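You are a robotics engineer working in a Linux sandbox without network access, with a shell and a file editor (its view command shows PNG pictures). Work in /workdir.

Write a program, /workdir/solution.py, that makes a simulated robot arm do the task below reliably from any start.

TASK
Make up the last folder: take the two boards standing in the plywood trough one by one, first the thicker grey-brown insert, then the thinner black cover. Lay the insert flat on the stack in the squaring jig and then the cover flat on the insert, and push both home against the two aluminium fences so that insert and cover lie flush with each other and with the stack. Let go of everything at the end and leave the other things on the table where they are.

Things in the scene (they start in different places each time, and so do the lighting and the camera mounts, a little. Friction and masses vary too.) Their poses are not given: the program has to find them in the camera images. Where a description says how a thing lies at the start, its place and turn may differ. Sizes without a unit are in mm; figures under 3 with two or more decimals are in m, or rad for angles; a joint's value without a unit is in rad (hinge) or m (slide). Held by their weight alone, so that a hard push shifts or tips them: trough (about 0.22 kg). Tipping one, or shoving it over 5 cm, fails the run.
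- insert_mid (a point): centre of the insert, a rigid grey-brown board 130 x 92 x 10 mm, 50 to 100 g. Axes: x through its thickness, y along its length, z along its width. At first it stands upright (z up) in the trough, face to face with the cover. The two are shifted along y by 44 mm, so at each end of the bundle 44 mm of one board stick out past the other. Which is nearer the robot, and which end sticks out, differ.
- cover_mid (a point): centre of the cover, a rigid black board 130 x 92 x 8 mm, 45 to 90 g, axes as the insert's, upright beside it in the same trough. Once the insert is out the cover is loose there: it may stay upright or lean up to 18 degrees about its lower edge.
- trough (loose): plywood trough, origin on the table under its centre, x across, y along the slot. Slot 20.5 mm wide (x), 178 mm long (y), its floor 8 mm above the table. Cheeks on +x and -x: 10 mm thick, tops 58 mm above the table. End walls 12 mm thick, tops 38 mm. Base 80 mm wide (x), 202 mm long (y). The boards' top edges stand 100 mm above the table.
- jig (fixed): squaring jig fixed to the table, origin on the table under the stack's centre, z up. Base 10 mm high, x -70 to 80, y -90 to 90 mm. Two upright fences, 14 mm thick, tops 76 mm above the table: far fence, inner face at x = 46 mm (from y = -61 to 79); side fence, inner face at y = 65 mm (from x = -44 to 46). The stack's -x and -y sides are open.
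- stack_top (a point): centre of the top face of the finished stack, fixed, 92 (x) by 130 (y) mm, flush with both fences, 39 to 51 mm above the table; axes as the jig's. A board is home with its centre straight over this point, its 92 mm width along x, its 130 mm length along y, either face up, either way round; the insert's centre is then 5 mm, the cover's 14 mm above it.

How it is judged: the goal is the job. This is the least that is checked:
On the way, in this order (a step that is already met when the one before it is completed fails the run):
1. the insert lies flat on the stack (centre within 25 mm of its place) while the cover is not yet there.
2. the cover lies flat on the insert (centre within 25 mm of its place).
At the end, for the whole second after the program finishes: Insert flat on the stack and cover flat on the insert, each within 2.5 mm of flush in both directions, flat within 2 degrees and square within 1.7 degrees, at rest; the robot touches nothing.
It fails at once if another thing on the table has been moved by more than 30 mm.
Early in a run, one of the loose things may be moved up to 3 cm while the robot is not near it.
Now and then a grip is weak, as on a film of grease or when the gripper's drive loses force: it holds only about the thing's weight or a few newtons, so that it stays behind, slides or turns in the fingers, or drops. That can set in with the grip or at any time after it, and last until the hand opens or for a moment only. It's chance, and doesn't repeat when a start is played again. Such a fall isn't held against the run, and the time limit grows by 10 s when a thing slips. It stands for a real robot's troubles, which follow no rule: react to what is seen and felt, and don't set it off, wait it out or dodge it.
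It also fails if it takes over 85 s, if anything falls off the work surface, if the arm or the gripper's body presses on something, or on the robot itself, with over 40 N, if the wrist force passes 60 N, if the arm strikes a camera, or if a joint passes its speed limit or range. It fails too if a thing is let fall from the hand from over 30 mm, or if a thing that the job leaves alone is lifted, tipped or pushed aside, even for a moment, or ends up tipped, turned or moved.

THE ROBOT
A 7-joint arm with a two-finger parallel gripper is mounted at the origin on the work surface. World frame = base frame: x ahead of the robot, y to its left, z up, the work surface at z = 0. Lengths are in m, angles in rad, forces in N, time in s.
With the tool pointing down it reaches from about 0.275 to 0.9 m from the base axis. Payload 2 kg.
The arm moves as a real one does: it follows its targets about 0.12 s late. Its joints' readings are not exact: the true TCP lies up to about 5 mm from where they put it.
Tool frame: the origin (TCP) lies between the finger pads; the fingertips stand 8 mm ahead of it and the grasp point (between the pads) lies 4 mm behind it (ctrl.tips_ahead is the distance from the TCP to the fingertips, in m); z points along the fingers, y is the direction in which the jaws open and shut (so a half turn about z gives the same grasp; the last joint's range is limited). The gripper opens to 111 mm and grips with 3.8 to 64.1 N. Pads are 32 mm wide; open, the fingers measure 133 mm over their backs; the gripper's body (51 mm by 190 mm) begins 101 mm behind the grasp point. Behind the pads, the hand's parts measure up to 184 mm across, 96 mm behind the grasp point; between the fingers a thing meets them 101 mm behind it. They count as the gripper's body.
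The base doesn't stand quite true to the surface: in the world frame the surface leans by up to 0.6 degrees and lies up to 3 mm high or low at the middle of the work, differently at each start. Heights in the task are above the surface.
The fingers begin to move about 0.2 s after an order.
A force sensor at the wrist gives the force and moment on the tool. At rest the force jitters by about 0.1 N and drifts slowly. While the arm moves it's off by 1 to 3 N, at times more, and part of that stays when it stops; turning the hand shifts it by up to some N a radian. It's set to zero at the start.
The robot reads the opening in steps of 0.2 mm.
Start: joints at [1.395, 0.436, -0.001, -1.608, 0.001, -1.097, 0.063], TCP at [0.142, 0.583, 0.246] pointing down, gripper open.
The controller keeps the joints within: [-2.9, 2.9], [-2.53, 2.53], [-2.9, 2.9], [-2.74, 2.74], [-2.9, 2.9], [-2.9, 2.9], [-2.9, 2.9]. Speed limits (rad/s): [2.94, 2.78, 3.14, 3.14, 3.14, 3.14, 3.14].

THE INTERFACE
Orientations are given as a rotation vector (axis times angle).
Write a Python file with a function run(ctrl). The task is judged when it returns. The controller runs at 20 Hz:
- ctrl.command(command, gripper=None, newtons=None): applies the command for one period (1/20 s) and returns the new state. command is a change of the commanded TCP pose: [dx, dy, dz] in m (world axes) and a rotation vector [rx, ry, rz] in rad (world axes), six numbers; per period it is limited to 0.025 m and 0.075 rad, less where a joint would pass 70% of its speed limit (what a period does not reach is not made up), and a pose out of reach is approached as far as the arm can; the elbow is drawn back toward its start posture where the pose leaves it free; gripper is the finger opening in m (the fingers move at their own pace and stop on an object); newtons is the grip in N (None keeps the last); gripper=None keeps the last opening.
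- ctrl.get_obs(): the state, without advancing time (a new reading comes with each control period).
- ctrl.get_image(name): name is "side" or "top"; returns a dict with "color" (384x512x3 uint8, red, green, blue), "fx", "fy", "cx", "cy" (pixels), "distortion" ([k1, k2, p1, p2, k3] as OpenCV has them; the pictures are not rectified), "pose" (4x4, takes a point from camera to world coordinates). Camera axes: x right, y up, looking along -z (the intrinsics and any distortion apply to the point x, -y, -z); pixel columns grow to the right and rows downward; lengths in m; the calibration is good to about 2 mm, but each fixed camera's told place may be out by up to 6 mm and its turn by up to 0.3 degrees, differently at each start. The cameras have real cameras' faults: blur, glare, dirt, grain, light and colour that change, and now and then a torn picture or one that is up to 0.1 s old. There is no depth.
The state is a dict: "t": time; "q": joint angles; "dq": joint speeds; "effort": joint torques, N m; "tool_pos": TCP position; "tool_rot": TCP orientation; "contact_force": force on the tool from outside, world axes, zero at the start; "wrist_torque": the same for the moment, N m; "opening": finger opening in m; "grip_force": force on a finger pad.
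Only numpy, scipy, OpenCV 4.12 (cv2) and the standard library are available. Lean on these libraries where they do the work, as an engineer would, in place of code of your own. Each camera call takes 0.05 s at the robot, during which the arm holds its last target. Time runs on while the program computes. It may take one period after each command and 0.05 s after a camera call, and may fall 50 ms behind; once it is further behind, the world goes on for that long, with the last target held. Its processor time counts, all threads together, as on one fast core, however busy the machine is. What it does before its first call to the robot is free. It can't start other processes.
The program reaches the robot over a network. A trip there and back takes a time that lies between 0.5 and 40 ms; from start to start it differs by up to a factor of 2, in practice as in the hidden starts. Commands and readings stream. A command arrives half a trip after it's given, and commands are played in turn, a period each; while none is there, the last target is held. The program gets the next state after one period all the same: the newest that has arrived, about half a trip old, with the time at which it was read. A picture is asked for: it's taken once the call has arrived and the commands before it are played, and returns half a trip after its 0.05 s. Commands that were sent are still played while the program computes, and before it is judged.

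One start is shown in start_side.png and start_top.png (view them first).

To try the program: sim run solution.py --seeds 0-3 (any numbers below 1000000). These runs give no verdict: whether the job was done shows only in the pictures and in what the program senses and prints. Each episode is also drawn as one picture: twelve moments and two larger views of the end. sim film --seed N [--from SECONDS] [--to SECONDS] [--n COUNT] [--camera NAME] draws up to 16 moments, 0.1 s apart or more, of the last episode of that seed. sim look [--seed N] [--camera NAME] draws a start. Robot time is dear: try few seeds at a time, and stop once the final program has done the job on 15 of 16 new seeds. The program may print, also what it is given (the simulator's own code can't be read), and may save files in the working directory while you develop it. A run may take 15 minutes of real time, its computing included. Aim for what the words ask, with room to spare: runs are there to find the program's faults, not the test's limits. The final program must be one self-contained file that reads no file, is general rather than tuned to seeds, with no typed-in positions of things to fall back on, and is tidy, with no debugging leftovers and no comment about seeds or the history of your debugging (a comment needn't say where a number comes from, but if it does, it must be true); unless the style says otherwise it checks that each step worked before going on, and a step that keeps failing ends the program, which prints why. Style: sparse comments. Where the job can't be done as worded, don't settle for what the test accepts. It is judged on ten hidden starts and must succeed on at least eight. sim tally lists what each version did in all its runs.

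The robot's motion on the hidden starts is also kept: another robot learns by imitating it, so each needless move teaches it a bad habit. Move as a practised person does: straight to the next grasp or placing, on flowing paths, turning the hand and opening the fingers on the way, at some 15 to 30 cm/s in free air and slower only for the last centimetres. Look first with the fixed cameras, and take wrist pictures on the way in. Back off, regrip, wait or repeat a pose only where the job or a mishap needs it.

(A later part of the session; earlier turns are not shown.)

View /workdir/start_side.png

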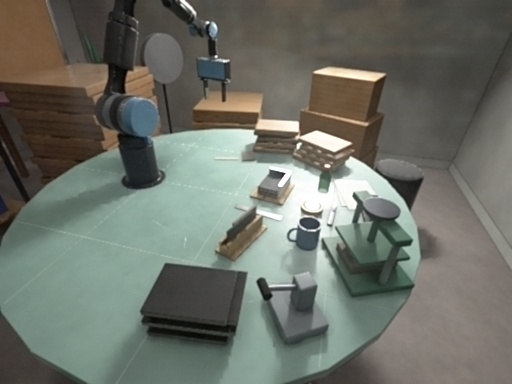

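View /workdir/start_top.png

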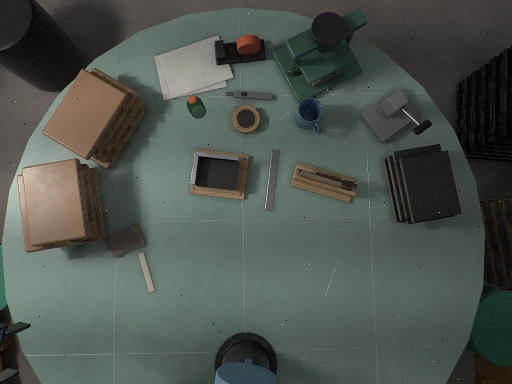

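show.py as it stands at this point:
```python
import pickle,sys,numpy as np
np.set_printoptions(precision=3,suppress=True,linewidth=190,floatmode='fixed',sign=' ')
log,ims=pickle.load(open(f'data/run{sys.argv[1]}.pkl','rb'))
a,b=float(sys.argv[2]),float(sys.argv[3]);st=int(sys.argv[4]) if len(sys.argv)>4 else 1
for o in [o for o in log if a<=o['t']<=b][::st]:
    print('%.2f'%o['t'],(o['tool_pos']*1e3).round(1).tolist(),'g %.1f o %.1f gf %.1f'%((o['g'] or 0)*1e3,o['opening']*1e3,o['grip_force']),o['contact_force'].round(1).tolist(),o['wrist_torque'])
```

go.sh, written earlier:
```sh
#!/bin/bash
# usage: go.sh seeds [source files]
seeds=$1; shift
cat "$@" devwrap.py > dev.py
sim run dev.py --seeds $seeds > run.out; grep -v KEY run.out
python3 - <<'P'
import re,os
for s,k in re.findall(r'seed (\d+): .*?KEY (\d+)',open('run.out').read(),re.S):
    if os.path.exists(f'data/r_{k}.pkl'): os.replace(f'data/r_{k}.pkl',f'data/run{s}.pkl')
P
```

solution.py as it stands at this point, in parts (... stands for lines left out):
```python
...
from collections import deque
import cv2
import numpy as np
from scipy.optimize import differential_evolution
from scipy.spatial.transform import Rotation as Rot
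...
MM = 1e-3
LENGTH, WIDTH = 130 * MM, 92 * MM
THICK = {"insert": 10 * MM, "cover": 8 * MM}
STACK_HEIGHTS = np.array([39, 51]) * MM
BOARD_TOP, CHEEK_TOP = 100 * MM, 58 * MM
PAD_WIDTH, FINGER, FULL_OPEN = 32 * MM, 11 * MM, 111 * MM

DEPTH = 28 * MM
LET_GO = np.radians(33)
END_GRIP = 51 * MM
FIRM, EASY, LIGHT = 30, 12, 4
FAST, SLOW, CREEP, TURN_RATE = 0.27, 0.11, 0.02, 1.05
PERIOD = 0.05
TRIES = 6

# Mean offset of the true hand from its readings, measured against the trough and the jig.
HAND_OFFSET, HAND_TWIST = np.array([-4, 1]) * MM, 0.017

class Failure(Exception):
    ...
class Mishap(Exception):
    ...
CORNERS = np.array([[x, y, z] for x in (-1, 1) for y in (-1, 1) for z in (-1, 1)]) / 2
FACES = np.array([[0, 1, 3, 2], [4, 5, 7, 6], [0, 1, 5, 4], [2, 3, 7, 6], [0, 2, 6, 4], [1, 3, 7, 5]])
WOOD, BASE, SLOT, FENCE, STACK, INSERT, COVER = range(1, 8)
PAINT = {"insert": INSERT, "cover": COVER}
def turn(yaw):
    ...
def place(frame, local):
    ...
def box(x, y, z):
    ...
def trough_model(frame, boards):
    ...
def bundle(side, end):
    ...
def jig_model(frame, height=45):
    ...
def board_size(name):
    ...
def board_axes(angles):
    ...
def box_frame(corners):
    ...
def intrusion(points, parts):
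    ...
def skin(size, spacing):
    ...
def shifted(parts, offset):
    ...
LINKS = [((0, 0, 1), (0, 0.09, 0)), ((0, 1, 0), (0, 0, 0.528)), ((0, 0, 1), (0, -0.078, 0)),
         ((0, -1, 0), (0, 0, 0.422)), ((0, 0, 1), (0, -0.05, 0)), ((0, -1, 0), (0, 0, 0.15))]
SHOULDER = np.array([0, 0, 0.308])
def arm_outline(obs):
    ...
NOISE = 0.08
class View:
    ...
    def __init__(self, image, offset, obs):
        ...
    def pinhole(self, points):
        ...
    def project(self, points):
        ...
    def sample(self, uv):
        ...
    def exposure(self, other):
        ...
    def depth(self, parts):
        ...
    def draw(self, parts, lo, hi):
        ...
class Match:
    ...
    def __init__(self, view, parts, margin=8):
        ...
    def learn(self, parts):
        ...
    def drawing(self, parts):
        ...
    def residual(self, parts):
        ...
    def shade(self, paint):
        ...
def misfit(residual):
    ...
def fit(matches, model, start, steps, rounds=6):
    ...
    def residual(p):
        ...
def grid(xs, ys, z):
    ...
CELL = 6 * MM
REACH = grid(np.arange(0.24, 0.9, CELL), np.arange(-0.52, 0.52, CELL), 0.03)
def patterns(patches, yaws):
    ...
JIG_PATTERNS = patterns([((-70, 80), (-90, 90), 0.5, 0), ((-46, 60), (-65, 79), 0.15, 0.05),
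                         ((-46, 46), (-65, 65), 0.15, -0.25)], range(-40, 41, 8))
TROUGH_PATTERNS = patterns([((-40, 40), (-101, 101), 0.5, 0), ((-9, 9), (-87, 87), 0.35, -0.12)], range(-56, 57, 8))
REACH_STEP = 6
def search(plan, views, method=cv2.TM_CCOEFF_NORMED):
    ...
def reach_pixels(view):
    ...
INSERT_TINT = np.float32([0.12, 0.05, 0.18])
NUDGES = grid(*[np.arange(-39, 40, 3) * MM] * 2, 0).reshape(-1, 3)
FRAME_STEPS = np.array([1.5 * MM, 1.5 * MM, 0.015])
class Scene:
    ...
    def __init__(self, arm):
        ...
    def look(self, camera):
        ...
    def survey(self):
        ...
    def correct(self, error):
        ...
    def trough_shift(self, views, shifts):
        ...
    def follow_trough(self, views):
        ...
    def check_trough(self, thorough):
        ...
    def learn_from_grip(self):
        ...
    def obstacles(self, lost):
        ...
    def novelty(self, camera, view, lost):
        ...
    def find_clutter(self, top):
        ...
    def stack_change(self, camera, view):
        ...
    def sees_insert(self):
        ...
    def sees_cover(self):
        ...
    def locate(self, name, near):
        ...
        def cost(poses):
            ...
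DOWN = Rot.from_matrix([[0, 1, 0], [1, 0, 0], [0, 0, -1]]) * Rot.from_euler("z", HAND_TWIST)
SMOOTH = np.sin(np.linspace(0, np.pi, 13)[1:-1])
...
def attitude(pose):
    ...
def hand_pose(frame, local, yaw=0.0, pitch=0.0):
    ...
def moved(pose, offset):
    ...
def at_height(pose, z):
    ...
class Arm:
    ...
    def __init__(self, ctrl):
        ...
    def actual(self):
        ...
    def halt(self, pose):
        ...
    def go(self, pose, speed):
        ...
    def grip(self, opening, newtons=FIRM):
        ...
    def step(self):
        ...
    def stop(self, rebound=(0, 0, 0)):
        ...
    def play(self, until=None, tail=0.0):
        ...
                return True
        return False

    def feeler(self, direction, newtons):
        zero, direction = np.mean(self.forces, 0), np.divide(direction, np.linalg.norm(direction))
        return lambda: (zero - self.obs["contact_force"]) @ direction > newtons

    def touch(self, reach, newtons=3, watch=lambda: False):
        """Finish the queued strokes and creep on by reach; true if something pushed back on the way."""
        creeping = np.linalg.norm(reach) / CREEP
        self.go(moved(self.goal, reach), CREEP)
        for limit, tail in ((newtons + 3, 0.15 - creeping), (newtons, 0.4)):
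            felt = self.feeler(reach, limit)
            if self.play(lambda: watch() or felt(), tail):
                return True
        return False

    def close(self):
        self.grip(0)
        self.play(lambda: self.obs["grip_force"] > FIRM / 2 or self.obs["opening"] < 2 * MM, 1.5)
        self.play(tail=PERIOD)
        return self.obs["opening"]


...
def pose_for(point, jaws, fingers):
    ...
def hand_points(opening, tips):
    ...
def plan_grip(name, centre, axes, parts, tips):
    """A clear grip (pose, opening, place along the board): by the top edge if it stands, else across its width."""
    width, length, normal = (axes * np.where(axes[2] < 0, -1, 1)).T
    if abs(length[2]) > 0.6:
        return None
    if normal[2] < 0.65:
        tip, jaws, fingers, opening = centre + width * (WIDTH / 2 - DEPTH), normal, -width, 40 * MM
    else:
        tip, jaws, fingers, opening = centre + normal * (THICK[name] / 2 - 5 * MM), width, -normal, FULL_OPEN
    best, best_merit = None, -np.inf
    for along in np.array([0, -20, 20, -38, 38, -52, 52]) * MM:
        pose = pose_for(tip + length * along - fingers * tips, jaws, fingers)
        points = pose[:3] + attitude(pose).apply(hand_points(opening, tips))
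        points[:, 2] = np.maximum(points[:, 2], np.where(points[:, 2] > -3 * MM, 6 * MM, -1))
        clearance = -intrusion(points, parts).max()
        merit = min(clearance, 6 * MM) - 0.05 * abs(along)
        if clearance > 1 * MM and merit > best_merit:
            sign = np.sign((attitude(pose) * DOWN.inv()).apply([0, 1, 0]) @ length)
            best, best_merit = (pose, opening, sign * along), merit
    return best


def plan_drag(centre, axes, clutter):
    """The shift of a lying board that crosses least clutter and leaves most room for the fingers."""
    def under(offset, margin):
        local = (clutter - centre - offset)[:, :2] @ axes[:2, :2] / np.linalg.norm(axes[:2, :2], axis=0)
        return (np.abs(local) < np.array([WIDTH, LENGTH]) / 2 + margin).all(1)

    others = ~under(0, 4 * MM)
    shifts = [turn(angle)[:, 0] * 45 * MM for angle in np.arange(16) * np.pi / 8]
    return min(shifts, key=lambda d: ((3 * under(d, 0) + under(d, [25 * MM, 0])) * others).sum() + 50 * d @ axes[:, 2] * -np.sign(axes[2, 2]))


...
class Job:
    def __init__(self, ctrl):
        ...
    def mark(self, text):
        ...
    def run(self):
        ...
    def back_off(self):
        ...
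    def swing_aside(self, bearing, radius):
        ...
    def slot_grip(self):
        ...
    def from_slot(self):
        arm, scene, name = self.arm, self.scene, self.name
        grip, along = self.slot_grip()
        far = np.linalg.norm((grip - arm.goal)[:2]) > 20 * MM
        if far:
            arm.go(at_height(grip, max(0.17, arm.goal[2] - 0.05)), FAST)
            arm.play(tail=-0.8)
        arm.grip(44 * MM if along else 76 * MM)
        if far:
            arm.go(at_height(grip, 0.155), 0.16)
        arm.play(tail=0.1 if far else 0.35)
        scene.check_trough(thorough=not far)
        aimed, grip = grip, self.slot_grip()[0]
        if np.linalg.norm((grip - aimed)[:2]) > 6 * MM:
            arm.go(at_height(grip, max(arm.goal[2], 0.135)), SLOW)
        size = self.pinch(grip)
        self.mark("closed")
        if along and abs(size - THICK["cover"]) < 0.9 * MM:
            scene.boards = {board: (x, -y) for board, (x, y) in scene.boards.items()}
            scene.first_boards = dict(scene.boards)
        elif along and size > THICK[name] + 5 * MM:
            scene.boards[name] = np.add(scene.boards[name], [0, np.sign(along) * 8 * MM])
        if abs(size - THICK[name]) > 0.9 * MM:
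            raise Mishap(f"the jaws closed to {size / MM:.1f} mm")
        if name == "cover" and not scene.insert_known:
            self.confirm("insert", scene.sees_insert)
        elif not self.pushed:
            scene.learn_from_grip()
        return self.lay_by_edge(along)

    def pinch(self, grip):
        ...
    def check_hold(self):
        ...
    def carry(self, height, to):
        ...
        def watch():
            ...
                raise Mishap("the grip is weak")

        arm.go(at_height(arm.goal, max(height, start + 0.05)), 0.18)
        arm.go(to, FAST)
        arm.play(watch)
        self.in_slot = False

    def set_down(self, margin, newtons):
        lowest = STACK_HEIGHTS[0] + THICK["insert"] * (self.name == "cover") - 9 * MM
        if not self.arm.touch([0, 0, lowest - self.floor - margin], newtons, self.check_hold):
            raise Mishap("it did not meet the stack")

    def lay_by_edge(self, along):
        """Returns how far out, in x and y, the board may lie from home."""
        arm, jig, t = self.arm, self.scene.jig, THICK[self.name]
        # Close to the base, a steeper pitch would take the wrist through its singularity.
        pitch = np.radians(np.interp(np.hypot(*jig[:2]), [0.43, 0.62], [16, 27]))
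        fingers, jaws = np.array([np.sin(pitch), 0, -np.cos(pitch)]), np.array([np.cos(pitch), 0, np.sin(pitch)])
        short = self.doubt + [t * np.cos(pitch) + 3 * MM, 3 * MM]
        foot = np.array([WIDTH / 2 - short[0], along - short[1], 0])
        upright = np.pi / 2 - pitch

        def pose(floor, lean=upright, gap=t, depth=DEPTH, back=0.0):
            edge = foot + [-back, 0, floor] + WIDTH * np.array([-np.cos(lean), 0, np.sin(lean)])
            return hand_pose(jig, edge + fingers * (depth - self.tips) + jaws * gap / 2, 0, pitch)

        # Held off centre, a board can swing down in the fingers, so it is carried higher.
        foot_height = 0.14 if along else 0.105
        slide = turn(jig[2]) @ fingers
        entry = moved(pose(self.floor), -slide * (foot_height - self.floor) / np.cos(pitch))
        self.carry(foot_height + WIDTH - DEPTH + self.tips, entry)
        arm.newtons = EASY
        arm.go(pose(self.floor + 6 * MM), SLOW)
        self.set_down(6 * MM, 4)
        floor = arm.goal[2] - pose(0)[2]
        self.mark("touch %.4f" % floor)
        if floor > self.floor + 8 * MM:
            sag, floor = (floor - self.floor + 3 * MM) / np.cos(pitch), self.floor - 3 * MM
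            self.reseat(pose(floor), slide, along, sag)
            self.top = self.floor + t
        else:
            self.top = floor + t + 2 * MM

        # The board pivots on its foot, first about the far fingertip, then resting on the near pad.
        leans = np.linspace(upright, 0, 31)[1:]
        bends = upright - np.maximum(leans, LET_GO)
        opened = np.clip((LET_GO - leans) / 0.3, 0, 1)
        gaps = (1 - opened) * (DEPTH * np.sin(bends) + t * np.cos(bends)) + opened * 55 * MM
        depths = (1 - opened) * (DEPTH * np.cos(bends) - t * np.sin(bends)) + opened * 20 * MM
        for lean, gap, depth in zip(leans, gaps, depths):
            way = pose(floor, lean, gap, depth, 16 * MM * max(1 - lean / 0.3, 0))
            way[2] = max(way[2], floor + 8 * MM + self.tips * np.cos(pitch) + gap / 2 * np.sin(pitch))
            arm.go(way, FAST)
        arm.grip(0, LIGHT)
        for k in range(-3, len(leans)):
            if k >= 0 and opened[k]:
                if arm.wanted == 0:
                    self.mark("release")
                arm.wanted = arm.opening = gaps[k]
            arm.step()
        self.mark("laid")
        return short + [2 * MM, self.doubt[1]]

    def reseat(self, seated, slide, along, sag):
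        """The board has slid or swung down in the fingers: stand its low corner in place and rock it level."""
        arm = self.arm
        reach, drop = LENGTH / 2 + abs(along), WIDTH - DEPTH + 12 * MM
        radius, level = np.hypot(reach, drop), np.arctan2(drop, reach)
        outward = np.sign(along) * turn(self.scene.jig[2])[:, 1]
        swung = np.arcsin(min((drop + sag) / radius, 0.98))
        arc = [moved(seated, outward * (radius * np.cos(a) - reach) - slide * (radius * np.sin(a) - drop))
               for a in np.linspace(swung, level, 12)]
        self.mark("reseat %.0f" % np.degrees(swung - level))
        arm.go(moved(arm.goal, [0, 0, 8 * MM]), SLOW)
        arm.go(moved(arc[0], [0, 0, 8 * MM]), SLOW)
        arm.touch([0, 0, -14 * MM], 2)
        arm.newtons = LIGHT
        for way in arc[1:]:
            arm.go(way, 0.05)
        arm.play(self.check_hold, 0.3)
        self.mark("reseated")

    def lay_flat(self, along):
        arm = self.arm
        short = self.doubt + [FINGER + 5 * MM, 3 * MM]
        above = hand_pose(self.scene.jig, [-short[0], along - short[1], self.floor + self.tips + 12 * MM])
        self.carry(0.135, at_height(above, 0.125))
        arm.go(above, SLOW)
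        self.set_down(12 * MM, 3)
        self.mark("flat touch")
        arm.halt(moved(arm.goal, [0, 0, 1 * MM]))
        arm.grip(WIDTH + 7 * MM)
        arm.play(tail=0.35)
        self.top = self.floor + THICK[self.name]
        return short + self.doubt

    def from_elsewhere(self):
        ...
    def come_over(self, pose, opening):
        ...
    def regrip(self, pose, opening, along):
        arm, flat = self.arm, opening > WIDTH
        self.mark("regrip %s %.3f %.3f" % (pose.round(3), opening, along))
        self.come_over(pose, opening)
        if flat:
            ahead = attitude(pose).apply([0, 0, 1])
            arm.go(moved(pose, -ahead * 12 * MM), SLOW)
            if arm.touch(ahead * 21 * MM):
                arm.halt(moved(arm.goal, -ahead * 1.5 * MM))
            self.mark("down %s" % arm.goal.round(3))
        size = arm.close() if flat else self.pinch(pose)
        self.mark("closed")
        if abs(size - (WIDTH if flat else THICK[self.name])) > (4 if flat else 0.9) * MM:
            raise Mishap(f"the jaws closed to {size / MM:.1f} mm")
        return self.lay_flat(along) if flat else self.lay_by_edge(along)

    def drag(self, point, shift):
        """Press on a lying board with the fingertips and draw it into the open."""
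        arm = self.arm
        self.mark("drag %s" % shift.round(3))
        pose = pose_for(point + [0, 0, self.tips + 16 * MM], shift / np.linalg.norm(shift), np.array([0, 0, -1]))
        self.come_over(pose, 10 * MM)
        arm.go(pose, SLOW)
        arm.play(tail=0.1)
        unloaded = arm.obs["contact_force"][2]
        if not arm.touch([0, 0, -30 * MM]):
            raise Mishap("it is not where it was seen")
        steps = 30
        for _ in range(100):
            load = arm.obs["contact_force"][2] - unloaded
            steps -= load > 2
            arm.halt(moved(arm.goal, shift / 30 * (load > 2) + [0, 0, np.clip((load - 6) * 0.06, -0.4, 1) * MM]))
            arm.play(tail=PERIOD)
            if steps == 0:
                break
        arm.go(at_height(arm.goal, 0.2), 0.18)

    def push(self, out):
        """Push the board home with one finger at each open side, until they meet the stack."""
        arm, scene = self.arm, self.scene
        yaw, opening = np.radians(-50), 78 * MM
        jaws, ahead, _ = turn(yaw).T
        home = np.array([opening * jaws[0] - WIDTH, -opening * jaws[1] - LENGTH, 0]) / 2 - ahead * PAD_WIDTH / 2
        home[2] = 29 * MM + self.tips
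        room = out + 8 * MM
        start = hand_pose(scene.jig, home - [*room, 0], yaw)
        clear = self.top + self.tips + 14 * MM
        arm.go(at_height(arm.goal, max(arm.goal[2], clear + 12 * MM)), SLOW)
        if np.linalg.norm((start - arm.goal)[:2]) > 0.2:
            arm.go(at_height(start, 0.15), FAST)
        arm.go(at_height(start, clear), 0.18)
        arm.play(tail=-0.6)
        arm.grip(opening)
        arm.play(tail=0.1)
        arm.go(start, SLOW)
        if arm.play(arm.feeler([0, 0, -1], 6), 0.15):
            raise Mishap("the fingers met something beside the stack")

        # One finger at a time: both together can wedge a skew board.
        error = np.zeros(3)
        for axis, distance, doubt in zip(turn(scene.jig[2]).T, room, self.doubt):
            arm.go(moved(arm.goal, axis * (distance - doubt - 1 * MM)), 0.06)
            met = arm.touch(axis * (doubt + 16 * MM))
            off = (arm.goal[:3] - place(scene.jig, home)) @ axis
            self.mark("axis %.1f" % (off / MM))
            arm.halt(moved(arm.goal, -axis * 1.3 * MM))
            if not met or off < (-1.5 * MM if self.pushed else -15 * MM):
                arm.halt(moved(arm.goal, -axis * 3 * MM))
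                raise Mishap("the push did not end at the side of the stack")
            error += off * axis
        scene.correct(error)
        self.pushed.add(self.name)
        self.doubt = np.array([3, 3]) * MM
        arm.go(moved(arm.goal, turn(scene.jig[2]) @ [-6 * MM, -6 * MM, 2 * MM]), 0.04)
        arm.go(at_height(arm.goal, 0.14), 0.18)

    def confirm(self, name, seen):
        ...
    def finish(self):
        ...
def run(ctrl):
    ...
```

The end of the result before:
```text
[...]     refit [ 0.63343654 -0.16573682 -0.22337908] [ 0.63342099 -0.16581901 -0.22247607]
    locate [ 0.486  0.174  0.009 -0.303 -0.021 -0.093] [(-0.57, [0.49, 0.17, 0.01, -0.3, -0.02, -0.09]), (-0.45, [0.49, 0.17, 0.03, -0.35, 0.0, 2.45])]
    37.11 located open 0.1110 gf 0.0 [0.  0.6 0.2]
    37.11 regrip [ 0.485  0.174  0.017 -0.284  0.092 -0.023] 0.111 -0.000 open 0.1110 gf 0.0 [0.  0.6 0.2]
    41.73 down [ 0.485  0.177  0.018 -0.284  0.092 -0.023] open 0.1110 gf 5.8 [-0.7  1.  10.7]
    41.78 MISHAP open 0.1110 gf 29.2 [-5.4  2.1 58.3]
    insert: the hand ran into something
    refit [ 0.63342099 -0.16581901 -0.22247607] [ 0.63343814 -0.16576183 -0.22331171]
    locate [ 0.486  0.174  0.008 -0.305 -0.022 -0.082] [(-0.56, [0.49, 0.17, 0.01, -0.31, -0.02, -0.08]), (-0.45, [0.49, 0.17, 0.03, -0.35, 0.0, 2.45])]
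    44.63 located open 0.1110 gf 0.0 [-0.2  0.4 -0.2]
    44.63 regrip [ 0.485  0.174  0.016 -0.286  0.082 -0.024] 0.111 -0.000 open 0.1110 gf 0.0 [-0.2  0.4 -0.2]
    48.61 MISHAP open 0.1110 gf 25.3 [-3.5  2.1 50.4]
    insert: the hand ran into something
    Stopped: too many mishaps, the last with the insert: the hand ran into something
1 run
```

```bash
cd /workdir; python3 show.py 21 13.7 14.8; echo; python3 show.py 21 41.2 42.2; echo; python3 show.py 19 22.0 22.7
```

```text
13.70 [485.0, 176.5, 26.6] g 111.0 o 111.0 gf 0.0 [0.2, -0.4, -0.2] [ 0.046  0.080  0.019]
13.75 [485.2, 176.6, 25.0] g 111.0 o 111.0 gf 0.0 [0.4, -0.0, -0.5] [ 0.040  0.084  0.006]
13.80 [485.3, 176.6, 23.7] g 111.0 o 111.0 gf 0.0 [0.5, -0.1, -0.1] [ 0.037  0.077  0.007]
13.85 [485.4, 176.7, 22.7] g 111.0 o 111.0 gf 0.0 [0.3, -0.3, 0.2] [ 0.041  0.081  0.005]
13.90 [485.5, 176.8, 21.8] g 111.0 o 111.0 gf 0.0 [0.4, -0.2, 0.1] [ 0.042  0.075  0.010]
13.95 [485.6, 176.8, 20.9] g 111.0 o 111.0 gf 0.0 [0.3, 0.2, 0.2] [ 0.030  0.084  0.015]
14.00 [485.7, 176.8, 19.9] g 111.0 o 111.0 gf 0.0 [0.3, -0.2, 0.3] [ 0.037  0.087  0.022]
14.05 [485.7, 176.8, 18.8] g 111.0 o 111.0 gf 0.0 [0.5, -0.0, 0.3] [ 0.041  0.084  0.020]
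14.10 [485.7, 176.7, 17.7] g 111.0 o 111.0 gf 0.0 [0.5, -0.3, 0.3] [ 0.037  0.087  0.018]
14.15 [485.7, 176.6, 16.6] g 111.0 o 111.0 gf 0.0 [0.7, -0.2, 0.6] [ 0.039  0.093  0.014]
14.20 [485.7, 176.5, 15.4] g 111.0 o 111.0 gf 0.0 [0.5, 0.1, 0.4] [ 0.027  0.097  0.007]
14.25 [485.7, 176.5, 14.6] g 111.0 o 111.0 gf 17.4 [-2.2, 2.4, 35.4] [ 1.105  2.258 -0.058]
14.30 [485.7, 176.5, 14.5] g 111.0 o 111.0 gf 25.4 [-5.1, 2.1, 51.2] [ 1.271  3.569 -0.014]
14.35 [485.7, 176.5, 14.6] g 111.0 o 111.0 gf 13.7 [-1.4, -0.5, 27.0] [ 0.388  1.686  0.042]
14.40 [485.6, 177.2, 15.4] g 111.0 o 111.0 gf 0.0 [-0.2, 0.4, 0.1] [ 0.061  0.105  0.003]
14.45 [485.2, 177.9, 16.7] g 111.0 o 111.0 gf 0.0 [0.1, 0.3, -0.2] [ 0.070  0.091  0.013]
14.50 [484.8, 178.5, 17.6] g 111.0 o 111.0 gf 0.0 [0.4, 0.3, 0.3] [ 0.050  0.085  0.004]
14.55 [484.7, 178.7, 18.1] g 111.0 o 111.0 gf 0.0 [0.2, 0.2, 0.4] [ 0.052  0.077  0.001]
14.60 [484.8, 178.7, 18.3] g 111.0 o 111.0 gf 0.0 [0.3, 0.2, 0.1] [ 0.044  0.076  0.007]
14.65 [484.9, 178.5, 18.4] g 111.0 o 111.0 gf 0.0 [0.4, -0.1, -0.0] [ 0.040  0.072  0.008]
14.70 [484.9, 178.3, 18.6] g 111.0 o 111.0 gf 0.0 [0.3, 0.1, -0.3] [ 0.039  0.068 -0.002]
14.75 [484.8, 178.2, 19.1] g 111.0 o 111.0 gf 0.0 [0.3, -0.1, -0.5] [ 0.035  0.073  0.004]
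14.80 [484.7, 178.1, 20.3] g 111.0 o 111.0 gf 0.0 [0.1, -0.2, -0.3] [ 0.041  0.082 -0.000]

41.23 [484.4, 176.3, 27.1] g 111.0 o 111.0 gf 0.0 [0.2, -0.1, 0.1] [ 0.041  0.110  0.004]
41.28 [484.6, 176.4, 25.5] g 111.0 o 111.0 gf 0.0 [0.1, 0.0, 0.1] [ 0.043  0.112  0.011]
41.33 [484.7, 176.4, 24.3] g 111.0 o 111.0 gf 0.0 [0.2, -0.2, 0.2] [ 0.054  0.106  0.006]
41.38 [484.9, 176.5, 23.3] g 111.0 o 111.0 gf 0.0 [0.1, 0.2, -0.0] [ 0.049  0.100  0.002]
41.43 [485.0, 176.6, 22.4] g 111.0 o 111.0 gf 0.0 [0.3, 0.0, 0.2] [ 0.041  0.096  0.013]
41.48 [485.1, 176.7, 21.5] g 111.0 o 111.0 gf 0.0 [0.3, -0.2, 0.4] [ 0.046  0.107  0.013]
41.53 [485.2, 176.7, 20.5] g 111.0 o 111.0 gf 0.0 [0.4, -0.3, 0.1] [ 0.050  0.108  0.008]
41.58 [485.2, 176.7, 19.4] g 111.0 o 111.0 gf 0.0 [0.4, -0.1, 0.0] [ 0.046  0.103  0.008]
41.63 [485.2, 176.7, 18.3] g 111.0 o 111.0 gf 0.0 [0.2, 0.1, 0.2] [ 0.046  0.105  0.013]
41.68 [485.2, 176.6, 17.1] g 111.0 o 111.0 gf 0.0 [0.1, -0.1, 0.2] [ 0.043  0.100  0.005]
41.73 [485.2, 176.5, 16.0] g 111.0 o 111.0 gf 5.8 [-0.7, 1.0, 10.7] [ 0.427  0.687 -0.028]
41.78 [485.2, 176.5, 15.7] g 105.0 o 111.0 gf 29.2 [-5.4, 2.1, 58.3] [ 1.309  3.704 -0.030]
41.83 [485.3, 176.6, 15.8] g 111.0 o 111.0 gf 18.2 [-3.6, -0.3, 36.2] [ 0.588  2.521  0.049]
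41.88 [485.2, 176.7, 16.1] g 111.0 o 111.0 gf 1.4 [1.3, -3.9, 2.5] [-0.614 -0.012  0.118]
41.93 [484.9, 177.5, 17.1] g 111.0 o 111.0 gf 0.0 [0.3, -0.2, 0.1] [ 0.033  0.082  0.002]
41.98 [484.4, 178.1, 18.2] g 111.0 o 108.5 gf 0.0 [-0.2, -0.2, 0.5] [ 0.048  0.116  0.008]
42.03 [484.1, 178.4, 18.9] g 111.0 o 109.1 gf 0.0 [0.0, -0.2, 0.3] [ 0.060  0.110  0.013]
42.08 [484.1, 178.5, 19.3] g 111.0 o 110.2 gf 0.0 [0.3, -0.3, 0.5] [ 0.043  0.106  0.009]
42.13 [484.2, 178.4, 19.5] g 111.0 o 110.8 gf 0.0 [0.1, 0.0, 0.4] [ 0.036  0.101  0.004]
42.18 [484.3, 178.3, 19.6] g 111.0 o 110.8 gf 0.0 [0.2, 0.2, 0.5] [ 0.042  0.096 -0.004]

22.03 [496.3, 87.1, 131.1] g 0.0 o 8.0 gf 12.0 [-0.0, -0.0, -0.7] [ 0.116  0.425  0.005]
22.08 [496.5, 87.8, 130.0] g 0.0 o 8.0 gf 12.0 [-0.2, -0.0, -1.1] [ 0.148  0.434  0.009]
22.13 [496.5, 88.3, 129.2] g 0.0 o 8.0 gf 12.0 [0.1, 0.2, -1.4] [ 0.156  0.419  0.007]
22.18 [496.6, 88.6, 128.4] g 0.0 o 8.0 gf 12.0 [0.3, -0.1, -1.2] [ 0.139  0.419  0.005]
22.23 [496.5, 88.8, 127.6] g 0.0 o 8.0 gf 12.0 [0.3, 0.4, -1.3] [ 0.134  0.426  0.005]
22.28 [496.5, 89.0, 126.6] g 0.0 o 8.0 gf 12.0 [0.1, 0.3, -0.9] [ 0.125  0.419 -0.000]
22.33 [497.0, 89.1, 126.0] g 0.0 o 8.0 gf 12.0 [-5.3, 0.2, 24.4] [-0.481 -0.369 -0.194]
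22.38 [497.4, 89.2, 125.4] g 0.0 o 8.2 gf 4.0 [-1.9, -0.4, 8.2] [-0.153  0.088 -0.053]
22.43 [497.1, 89.4, 124.6] g 0.0 o 8.2 gf 4.0 [-1.2, -1.3, 7.9] [-0.277  0.034 -0.078]
22.48 [495.8, 90.6, 124.5] g 0.0 o 8.4 gf 4.1 [0.9, -0.8, 1.8] [-0.092 -0.019 -0.046]
22.53 [494.6, 92.1, 124.7] g 0.0 o 8.4 gf 4.0 [0.1, -0.2, 1.7] [-0.015  0.084 -0.021]
22.58 [493.5, 93.3, 124.7] g 0.0 o 8.4 gf 4.0 [0.2, -0.2, 2.0] [-0.024  0.091 -0.022]
22.63 [492.7, 93.8, 124.5] g 0.0 o 8.4 gf 4.1 [0.7, 0.2, 1.8] [ 0.056 -0.031  0.025]
22.68 [492.0, 93.7, 124.4] g 0.0 o 8.6 gf 4.1 [0.6, 0.7, 3.1] [ 0.164 -0.086  0.065]
```

```bash
cd /workdir; cp data/run21.pkl data/drop21b.pkl; python3 - <<'E'
s=open('solution.py').read()
def rep(a,b):
    global s
    assert s.count(a)==1,(s.count(a),a)
    s=s.replace(a,b)
def between(a,b,new):
    global s
    i=s.index(a);j=s.index(b,i);s=s[:i]+new+s[j:]
rep("FIRM, EASY, LIGHT = 30, 12, 4","FIRM, EASY, LIGHT = 30, 9, 4")
rep("FAST, SLOW, CREEP, TURN_RATE = 0.27, 0.11, 0.02, 1.05","FAST, BRISK, SLOW, TURN_RATE = 0.27, 0.18, 0.11, 1.05\n# A rigid touch from above gives about 2.5 N for each mm/s, so it takes the slower of these.\nCREEP, DELICATE = 0.018, 0.006")
s=s.replace("), 0.18)","), BRISK)").replace("), 0.16)\n        arm.play(tail=0.1 if","), BRISK)\n        arm.play(tail=0.1 if")
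between("    def touch(self","    def close(self)",'''    def touch(self, reach, speed=CREEP, newtons=3, watch=lambda: False):
        """Finish the queued strokes and creep on by reach; true if something pushed back on the way."""
        creeping = np.linalg.norm(reach) / speed
        self.go(moved(self.goal, reach), speed)
        for limit, tail in ((newtons + 3, 0.15 - creeping), (newtons, 0.4)):
            felt = self.feeler(reach, limit)
            if self.play(lambda: watch() or felt(), tail):
                return True
        return False

''')
rep("def set_down(self, margin, newtons):","def set_down(self, margin, speed):")
rep("lowest - self.floor - margin], newtons, self.check_hold)","lowest - self.floor - margin], speed, 3.5, self.check_hold)")
rep("self.set_down(6 * MM, 4)","self.set_down(6 * MM, CREEP)")
rep('''        arm.go(above, SLOW)
        self.set_down(12 * MM, 3)''','''        arm.go(above, SLOW)
        arm.newtons = EASY
        self.set_down(10 * MM, DELICATE)''')
rep("self.floor + self.tips + 12 * MM])","self.floor + self.tips + 10 * MM])")
rep("arm.touch([0, 0, -14 * MM], 2)","arm.touch([0, 0, -14 * MM], newtons=2)")
rep("arm.grip(44 * MM if along else 76 * MM)","arm.grip(54 * MM if along else 80 * MM)")
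rep('''            arm.go(moved(pose, -ahead * 12 * MM), SLOW)
            if arm.touch(ahead * 21 * MM):''','''            arm.go(moved(pose, -ahead * 14 * MM), SLOW)
            if arm.touch(ahead * 23 * MM, DELICATE):''')
between("    width, length, normal = (axes","def plan_drag",'''    width, length, normal = (axes * np.where(axes[2] < 0, -1, 1)).T
    if abs(length[2]) > 0.6:
        return None
    if normal[2] < 0.65:
        tip, ways = centre + width * (WIDTH / 2 - DEPTH), [(normal, -width, 60 * MM), (normal, -width, 36 * MM)]
    else:
        tip, ways = centre + normal * (THICK[name] / 2 - 5 * MM), [(width, -normal, FULL_OPEN)]
        if normal[2] > 0.99:
            ways.insert(0, (turn(np.arctan2(width[1], width[0]))[:, 0], np.array([0, 0, -1]), FULL_OPEN))
    for jaws, fingers, opening in ways:
        options = []
        for along in np.array([0, -20, 20, -38, 38, -52, 52]) * MM:
            pose = pose_for(tip + length * along - fingers * tips, jaws, fingers)
            points = pose[:3] + attitude(pose).apply(hand_points(opening, tips))
            if points[:, 2].min() > -5 * MM:
                # The table stops the fingertips, so only what stands on it is in the way.
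                points[:, 2] = np.maximum(points[:, 2], 6 * MM)
                clearance = min(-intrusion(points, parts).max(), 6 * MM)
                sign = np.sign((attitude(pose) * DOWN.inv()).apply([0, 1, 0]) @ length)
                if clearance > 1 * MM:
                    options.append((clearance - 0.05 * abs(along), (pose, opening, sign * along)))
        if options:
            return max(options, key=lambda o: o[0])[1]


''')
between("        pose = pose_for(point + [0, 0, self.tips + 16","    def push(self",'''        pose = pose_for(point + [0, 0, self.tips + 14 * MM], shift / np.linalg.norm(shift), np.array([0, 0, -1]))
        self.come_over(pose, 4 * MM)
        arm.go(pose, SLOW)
        arm.play(tail=0.4)
        unloaded = arm.obs["contact_force"][2]
        if not arm.touch([0, 0, -26 * MM], DELICATE):
            raise Mishap("it is not where it was seen")
        steps = 30
        for _ in range(120):
            load = arm.obs["contact_force"][2] - unloaded
            steps -= load > 2
            arm.halt(moved(arm.goal, shift / 30 * (load > 2) + [0, 0, np.clip((load - 9) * 0.02, -1, 0.6) * MM]))
            arm.step()
            if steps == 0:
                break
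        arm.go(at_height(arm.goal, 0.2), BRISK)

''')
open('solution.py','w').write(s)
E
grep -n "0\.18\|0\.16" solution.py; for s in 14 21; do ./go.sh $s "(1,0.3,2.6,0.4,0.003)" | grep -v -e survey -e "^    shift" -e drawn; done
```

```text
27:FAST, BRISK, SLOW, TURN_RATE = 0.27, 0.18, 0.11, 1.05
323:INSERT_TINT = np.float32([0.12, 0.05, 0.18])
910:        arm.go(at_height(moved(pose, back), max(pose[2] + 0.06, 0.16)), FAST)
1000:        self.swing_aside(np.arctan2(y + np.copysign(0.16, y) - 0.04, x - 0.05), np.hypot(x, y))
seed 14: stopped at 36.91 s: the force at the wrist passed 60 N (36.91 s, 4.17 s of it while the program computed)
  peaks (forces smoothed over 0.04 s; joint_speed as a share of its limit): {'wrist_N': 60.06, 'joint_speed': 0.26}
  printed:
    4.73 closed open 0.0100 gf 29.9 [-0.1  0.2  3.6]
    grip shift -0.004 0.1292103
    FAULT at 6.37 (+1.64)
    6.62 MISHAP open 0.0111 gf 0.1 [0.5 0.3 0.3]
    insert: it slipped out of the fingers
    refit [0.61036271 0.13981611 0.16606111] [0.60812657 0.14006943 0.18069159]
    locate [ 0.509  0.066  0.005  1.76  -0.008  0.046] [(-0.72, [0.51, 0.07, 0.0, 1.76, -0.01, 0.05]), (-0.52, [0.51, 0.06, 0.03, 1.79, -0.0, 2.45])]
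    9.17 located open 0.0300 gf 0.0 [ 0.4  0.6 -0.1]
    9.17 regrip [ 0.509  0.066  0.013 -1.365 -0.     0.   ] 0.111 0.000 open 0.0300 gf 0.0 [ 0.4  0.6 -0.1]
    15.94 down [ 0.509  0.055  0.01  -1.365  0.     0.   ] open 0.1110 gf 2.2 [-1.   0.8  4.1]
    16.04 MISHAP open 0.1108 gf 16.6 [-8.  13.7 33. ]
    insert: the hand ran into something
    refit [0.60812657 0.14306943 0.18069159] [0.60805329 0.13998295 0.18113836]
    locate [ 0.513  0.05   0.006 -1.371  0.017 -0.027] [(-0.71, [0.51, 0.05, 0.01, -1.37, 0.02, -0.03]), (-0.5, [0.51, 0.04, 0.03, -1.37, -0.0, 0.7])]
    19.39 located open 0.1110 gf 0.0 [-0.1  0.6 -0.2]
    19.39 regrip [ 0.513  0.05   0.014 -1.355 -0.     0.   ] 0.111 0.000 open 0.1110 gf 0.0 [-0.1  0.6 -0.2]
    25.86 down [ 0.513  0.038  0.014 -1.355  0.     0.   ] open 0.1110 gf 6.3 [-2.2  2.6 12.4]
    26.36 closed open 0.0917 gf 35.9 [ 0.9 -2.6 15.2]
    26.46 MISHAP open 0.0915 gf 47.2 [-3.3  8.4 33.7]
    insert: the hand ran into something
    refit [0.60805329 0.14298295 0.18113836] [0.60795669 0.14004127 0.180305  ]
    locate [ 5.16e-01  1.70e-02  4.00e-03 -1.36e+00 -1.00e-03 -6.00e-03] [(-0.58, [0.52, 0.02, 0.0, -1.36, -0.0, -0.01]), (-0.45, [0.51, 0.02, 0.03, -1.38, -0.0, 2.45])]
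    29.86 located open 0.1035 gf 0.0 [-0.3  0.5  0. ]
    29.86 regrip [ 0.516  0.017  0.012 -1.343 -0.     0.   ] 0.111 -0.000 open 0.1035 gf 0.0 [-0.3  0.5  0. ]
    36.44 down [ 0.516  0.005  0.014 -1.343  0.     0.   ] open 0.1110 gf 4.4 [-1.8  2.   8.7]
    36.79 closed open 0.0993 gf 14.6 [-1.3  2.9 17.1]
    36.79 MISHAP open 0.0993 gf 14.6 [-1.3  2.9 17.1]
    insert: the jaws closed to 99.3 mm
    Traceback (most recent call last):
      File "/workdir/dev.py", line 689, in run
        self.push(self.from_slot() if self.in_slot else self.from_elsewhere())
                                                        ~~~~~~~~~~~~~~~~~~~^^
      File "/workdir/dev.py", line 902, in from_elsewhere
        return self.regrip(*plan)
               ~~~~~~~~~~~^^^^^^^
      File "/workdir/dev.py", line 928, in regrip
        raise Mishap(f"the jaws closed to {size / MM:.1f} mm")
    program.Mishap: the jaws closed to 99.3 mm
    
    During handling of the above exception, another exception occurred:
    
    Traceback (most recent call last):
      File "/workdir/dev.py", line 1064, in run
        _run(L)
        ~~~~^^^
      File "/workdir/dev.py", line 1007, in run
        Job(ctrl).run()
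        ~~~~~~~~~~~~~^^
      File "/workdir/dev.py", line 699, in run
        self.back_off()
        ~~~~~~~~~~~~~^^
      File "/workdir/dev.py", line 712, in back_off
        arm.play(tail=0.3)
        ~~~~~~~~^^^^^^^^^^
      File "/workdir/dev.py", line 583, in play
        self.step()
        ~~~~~~~~~^^
      File "/workdir/dev.py", line 575, in step
        raise Mishap("the hand ran into something")
    program.Mishap: the hand ran into something
    
1 run
seed 21: ran (43.41 s, 1.75 s of it while the program computed)
  peaks (forces smoothed over 0.04 s; joint_speed as a share of its limit): {'wrist_N': 20.19, 'joint_speed': 0.37}
  printed:
    5.66 closed open 0.0100 gf 30.0 [ 0.4  0.4 -0.3]
    grip shift -0.0029999999999999996 0.021384776
    FAULT at 7.53 (+1.89)
    7.78 MISHAP open 0.0113 gf 0.0 [0.  0.2 0.8]
    insert: it slipped out of the fingers
    refit [ 0.6331825  -0.16570884 -0.22222798] [ 0.63334465 -0.16578826 -0.22389243]
    locate [ 0.491  0.176  0.008 -0.233 -0.013 -0.092] [(-0.58, [0.49, 0.18, 0.01, -0.23, -0.01, -0.09]), (-0.46, [0.49, 0.17, 0.03, -0.25, 0.0, 2.45])]
    10.03 located open 0.0300 gf 0.0 [0.3 0.9 0. ]
    10.03 regrip [ 0.491  0.176  0.016 -0.214 -0.     0.   ] 0.111 -0.000 open 0.0300 gf 0.0 [0.3 0.9 0. ]
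    17.25 down [ 0.492  0.177  0.012 -0.214  0.     0.   ] open 0.1110 gf 3.7 [0.2 0.3 8. ]
    17.75 closed open 0.0917 gf 30.0 [ 0.1  0.3 -0.4]
    22.65 flat touch open 0.0919 gf 10.7 [-0.3 -0.1  4.4]
    26.20 axis -1.0 open 0.0780 gf 2.0 [-4.   1.3  1.8]
    27.10 axis -2.8 open 0.0780 gf 1.8 [-0.4 -3.7  1.7]
    31.17 closed open 0.0080 gf 30.0 [-0.1 -0.3 -0.4]
    insert change [0.0665876  0.04452412 0.15134424]
    34.93 touch 0.0471 open 0.0080 gf 9.0 [-2.  -0.3 11.2]
    35.78 release open 0.0191 gf 5.2 [0.  0.9 4.6]
    36.58 laid open 0.0549 gf 0.0 [0.3 0.2 0.8]
    39.33 axis -0.0 open 0.0780 gf 2.3 [-4.8  0.9  2.8]
    40.03 axis 0.1 open 0.0780 gf 3.4 [ 0.5 -7.5 -2.8]
    cover change [-0.06667677 -0.0446247  -0.16719669]
    Insert and cover are home.
1 run
```

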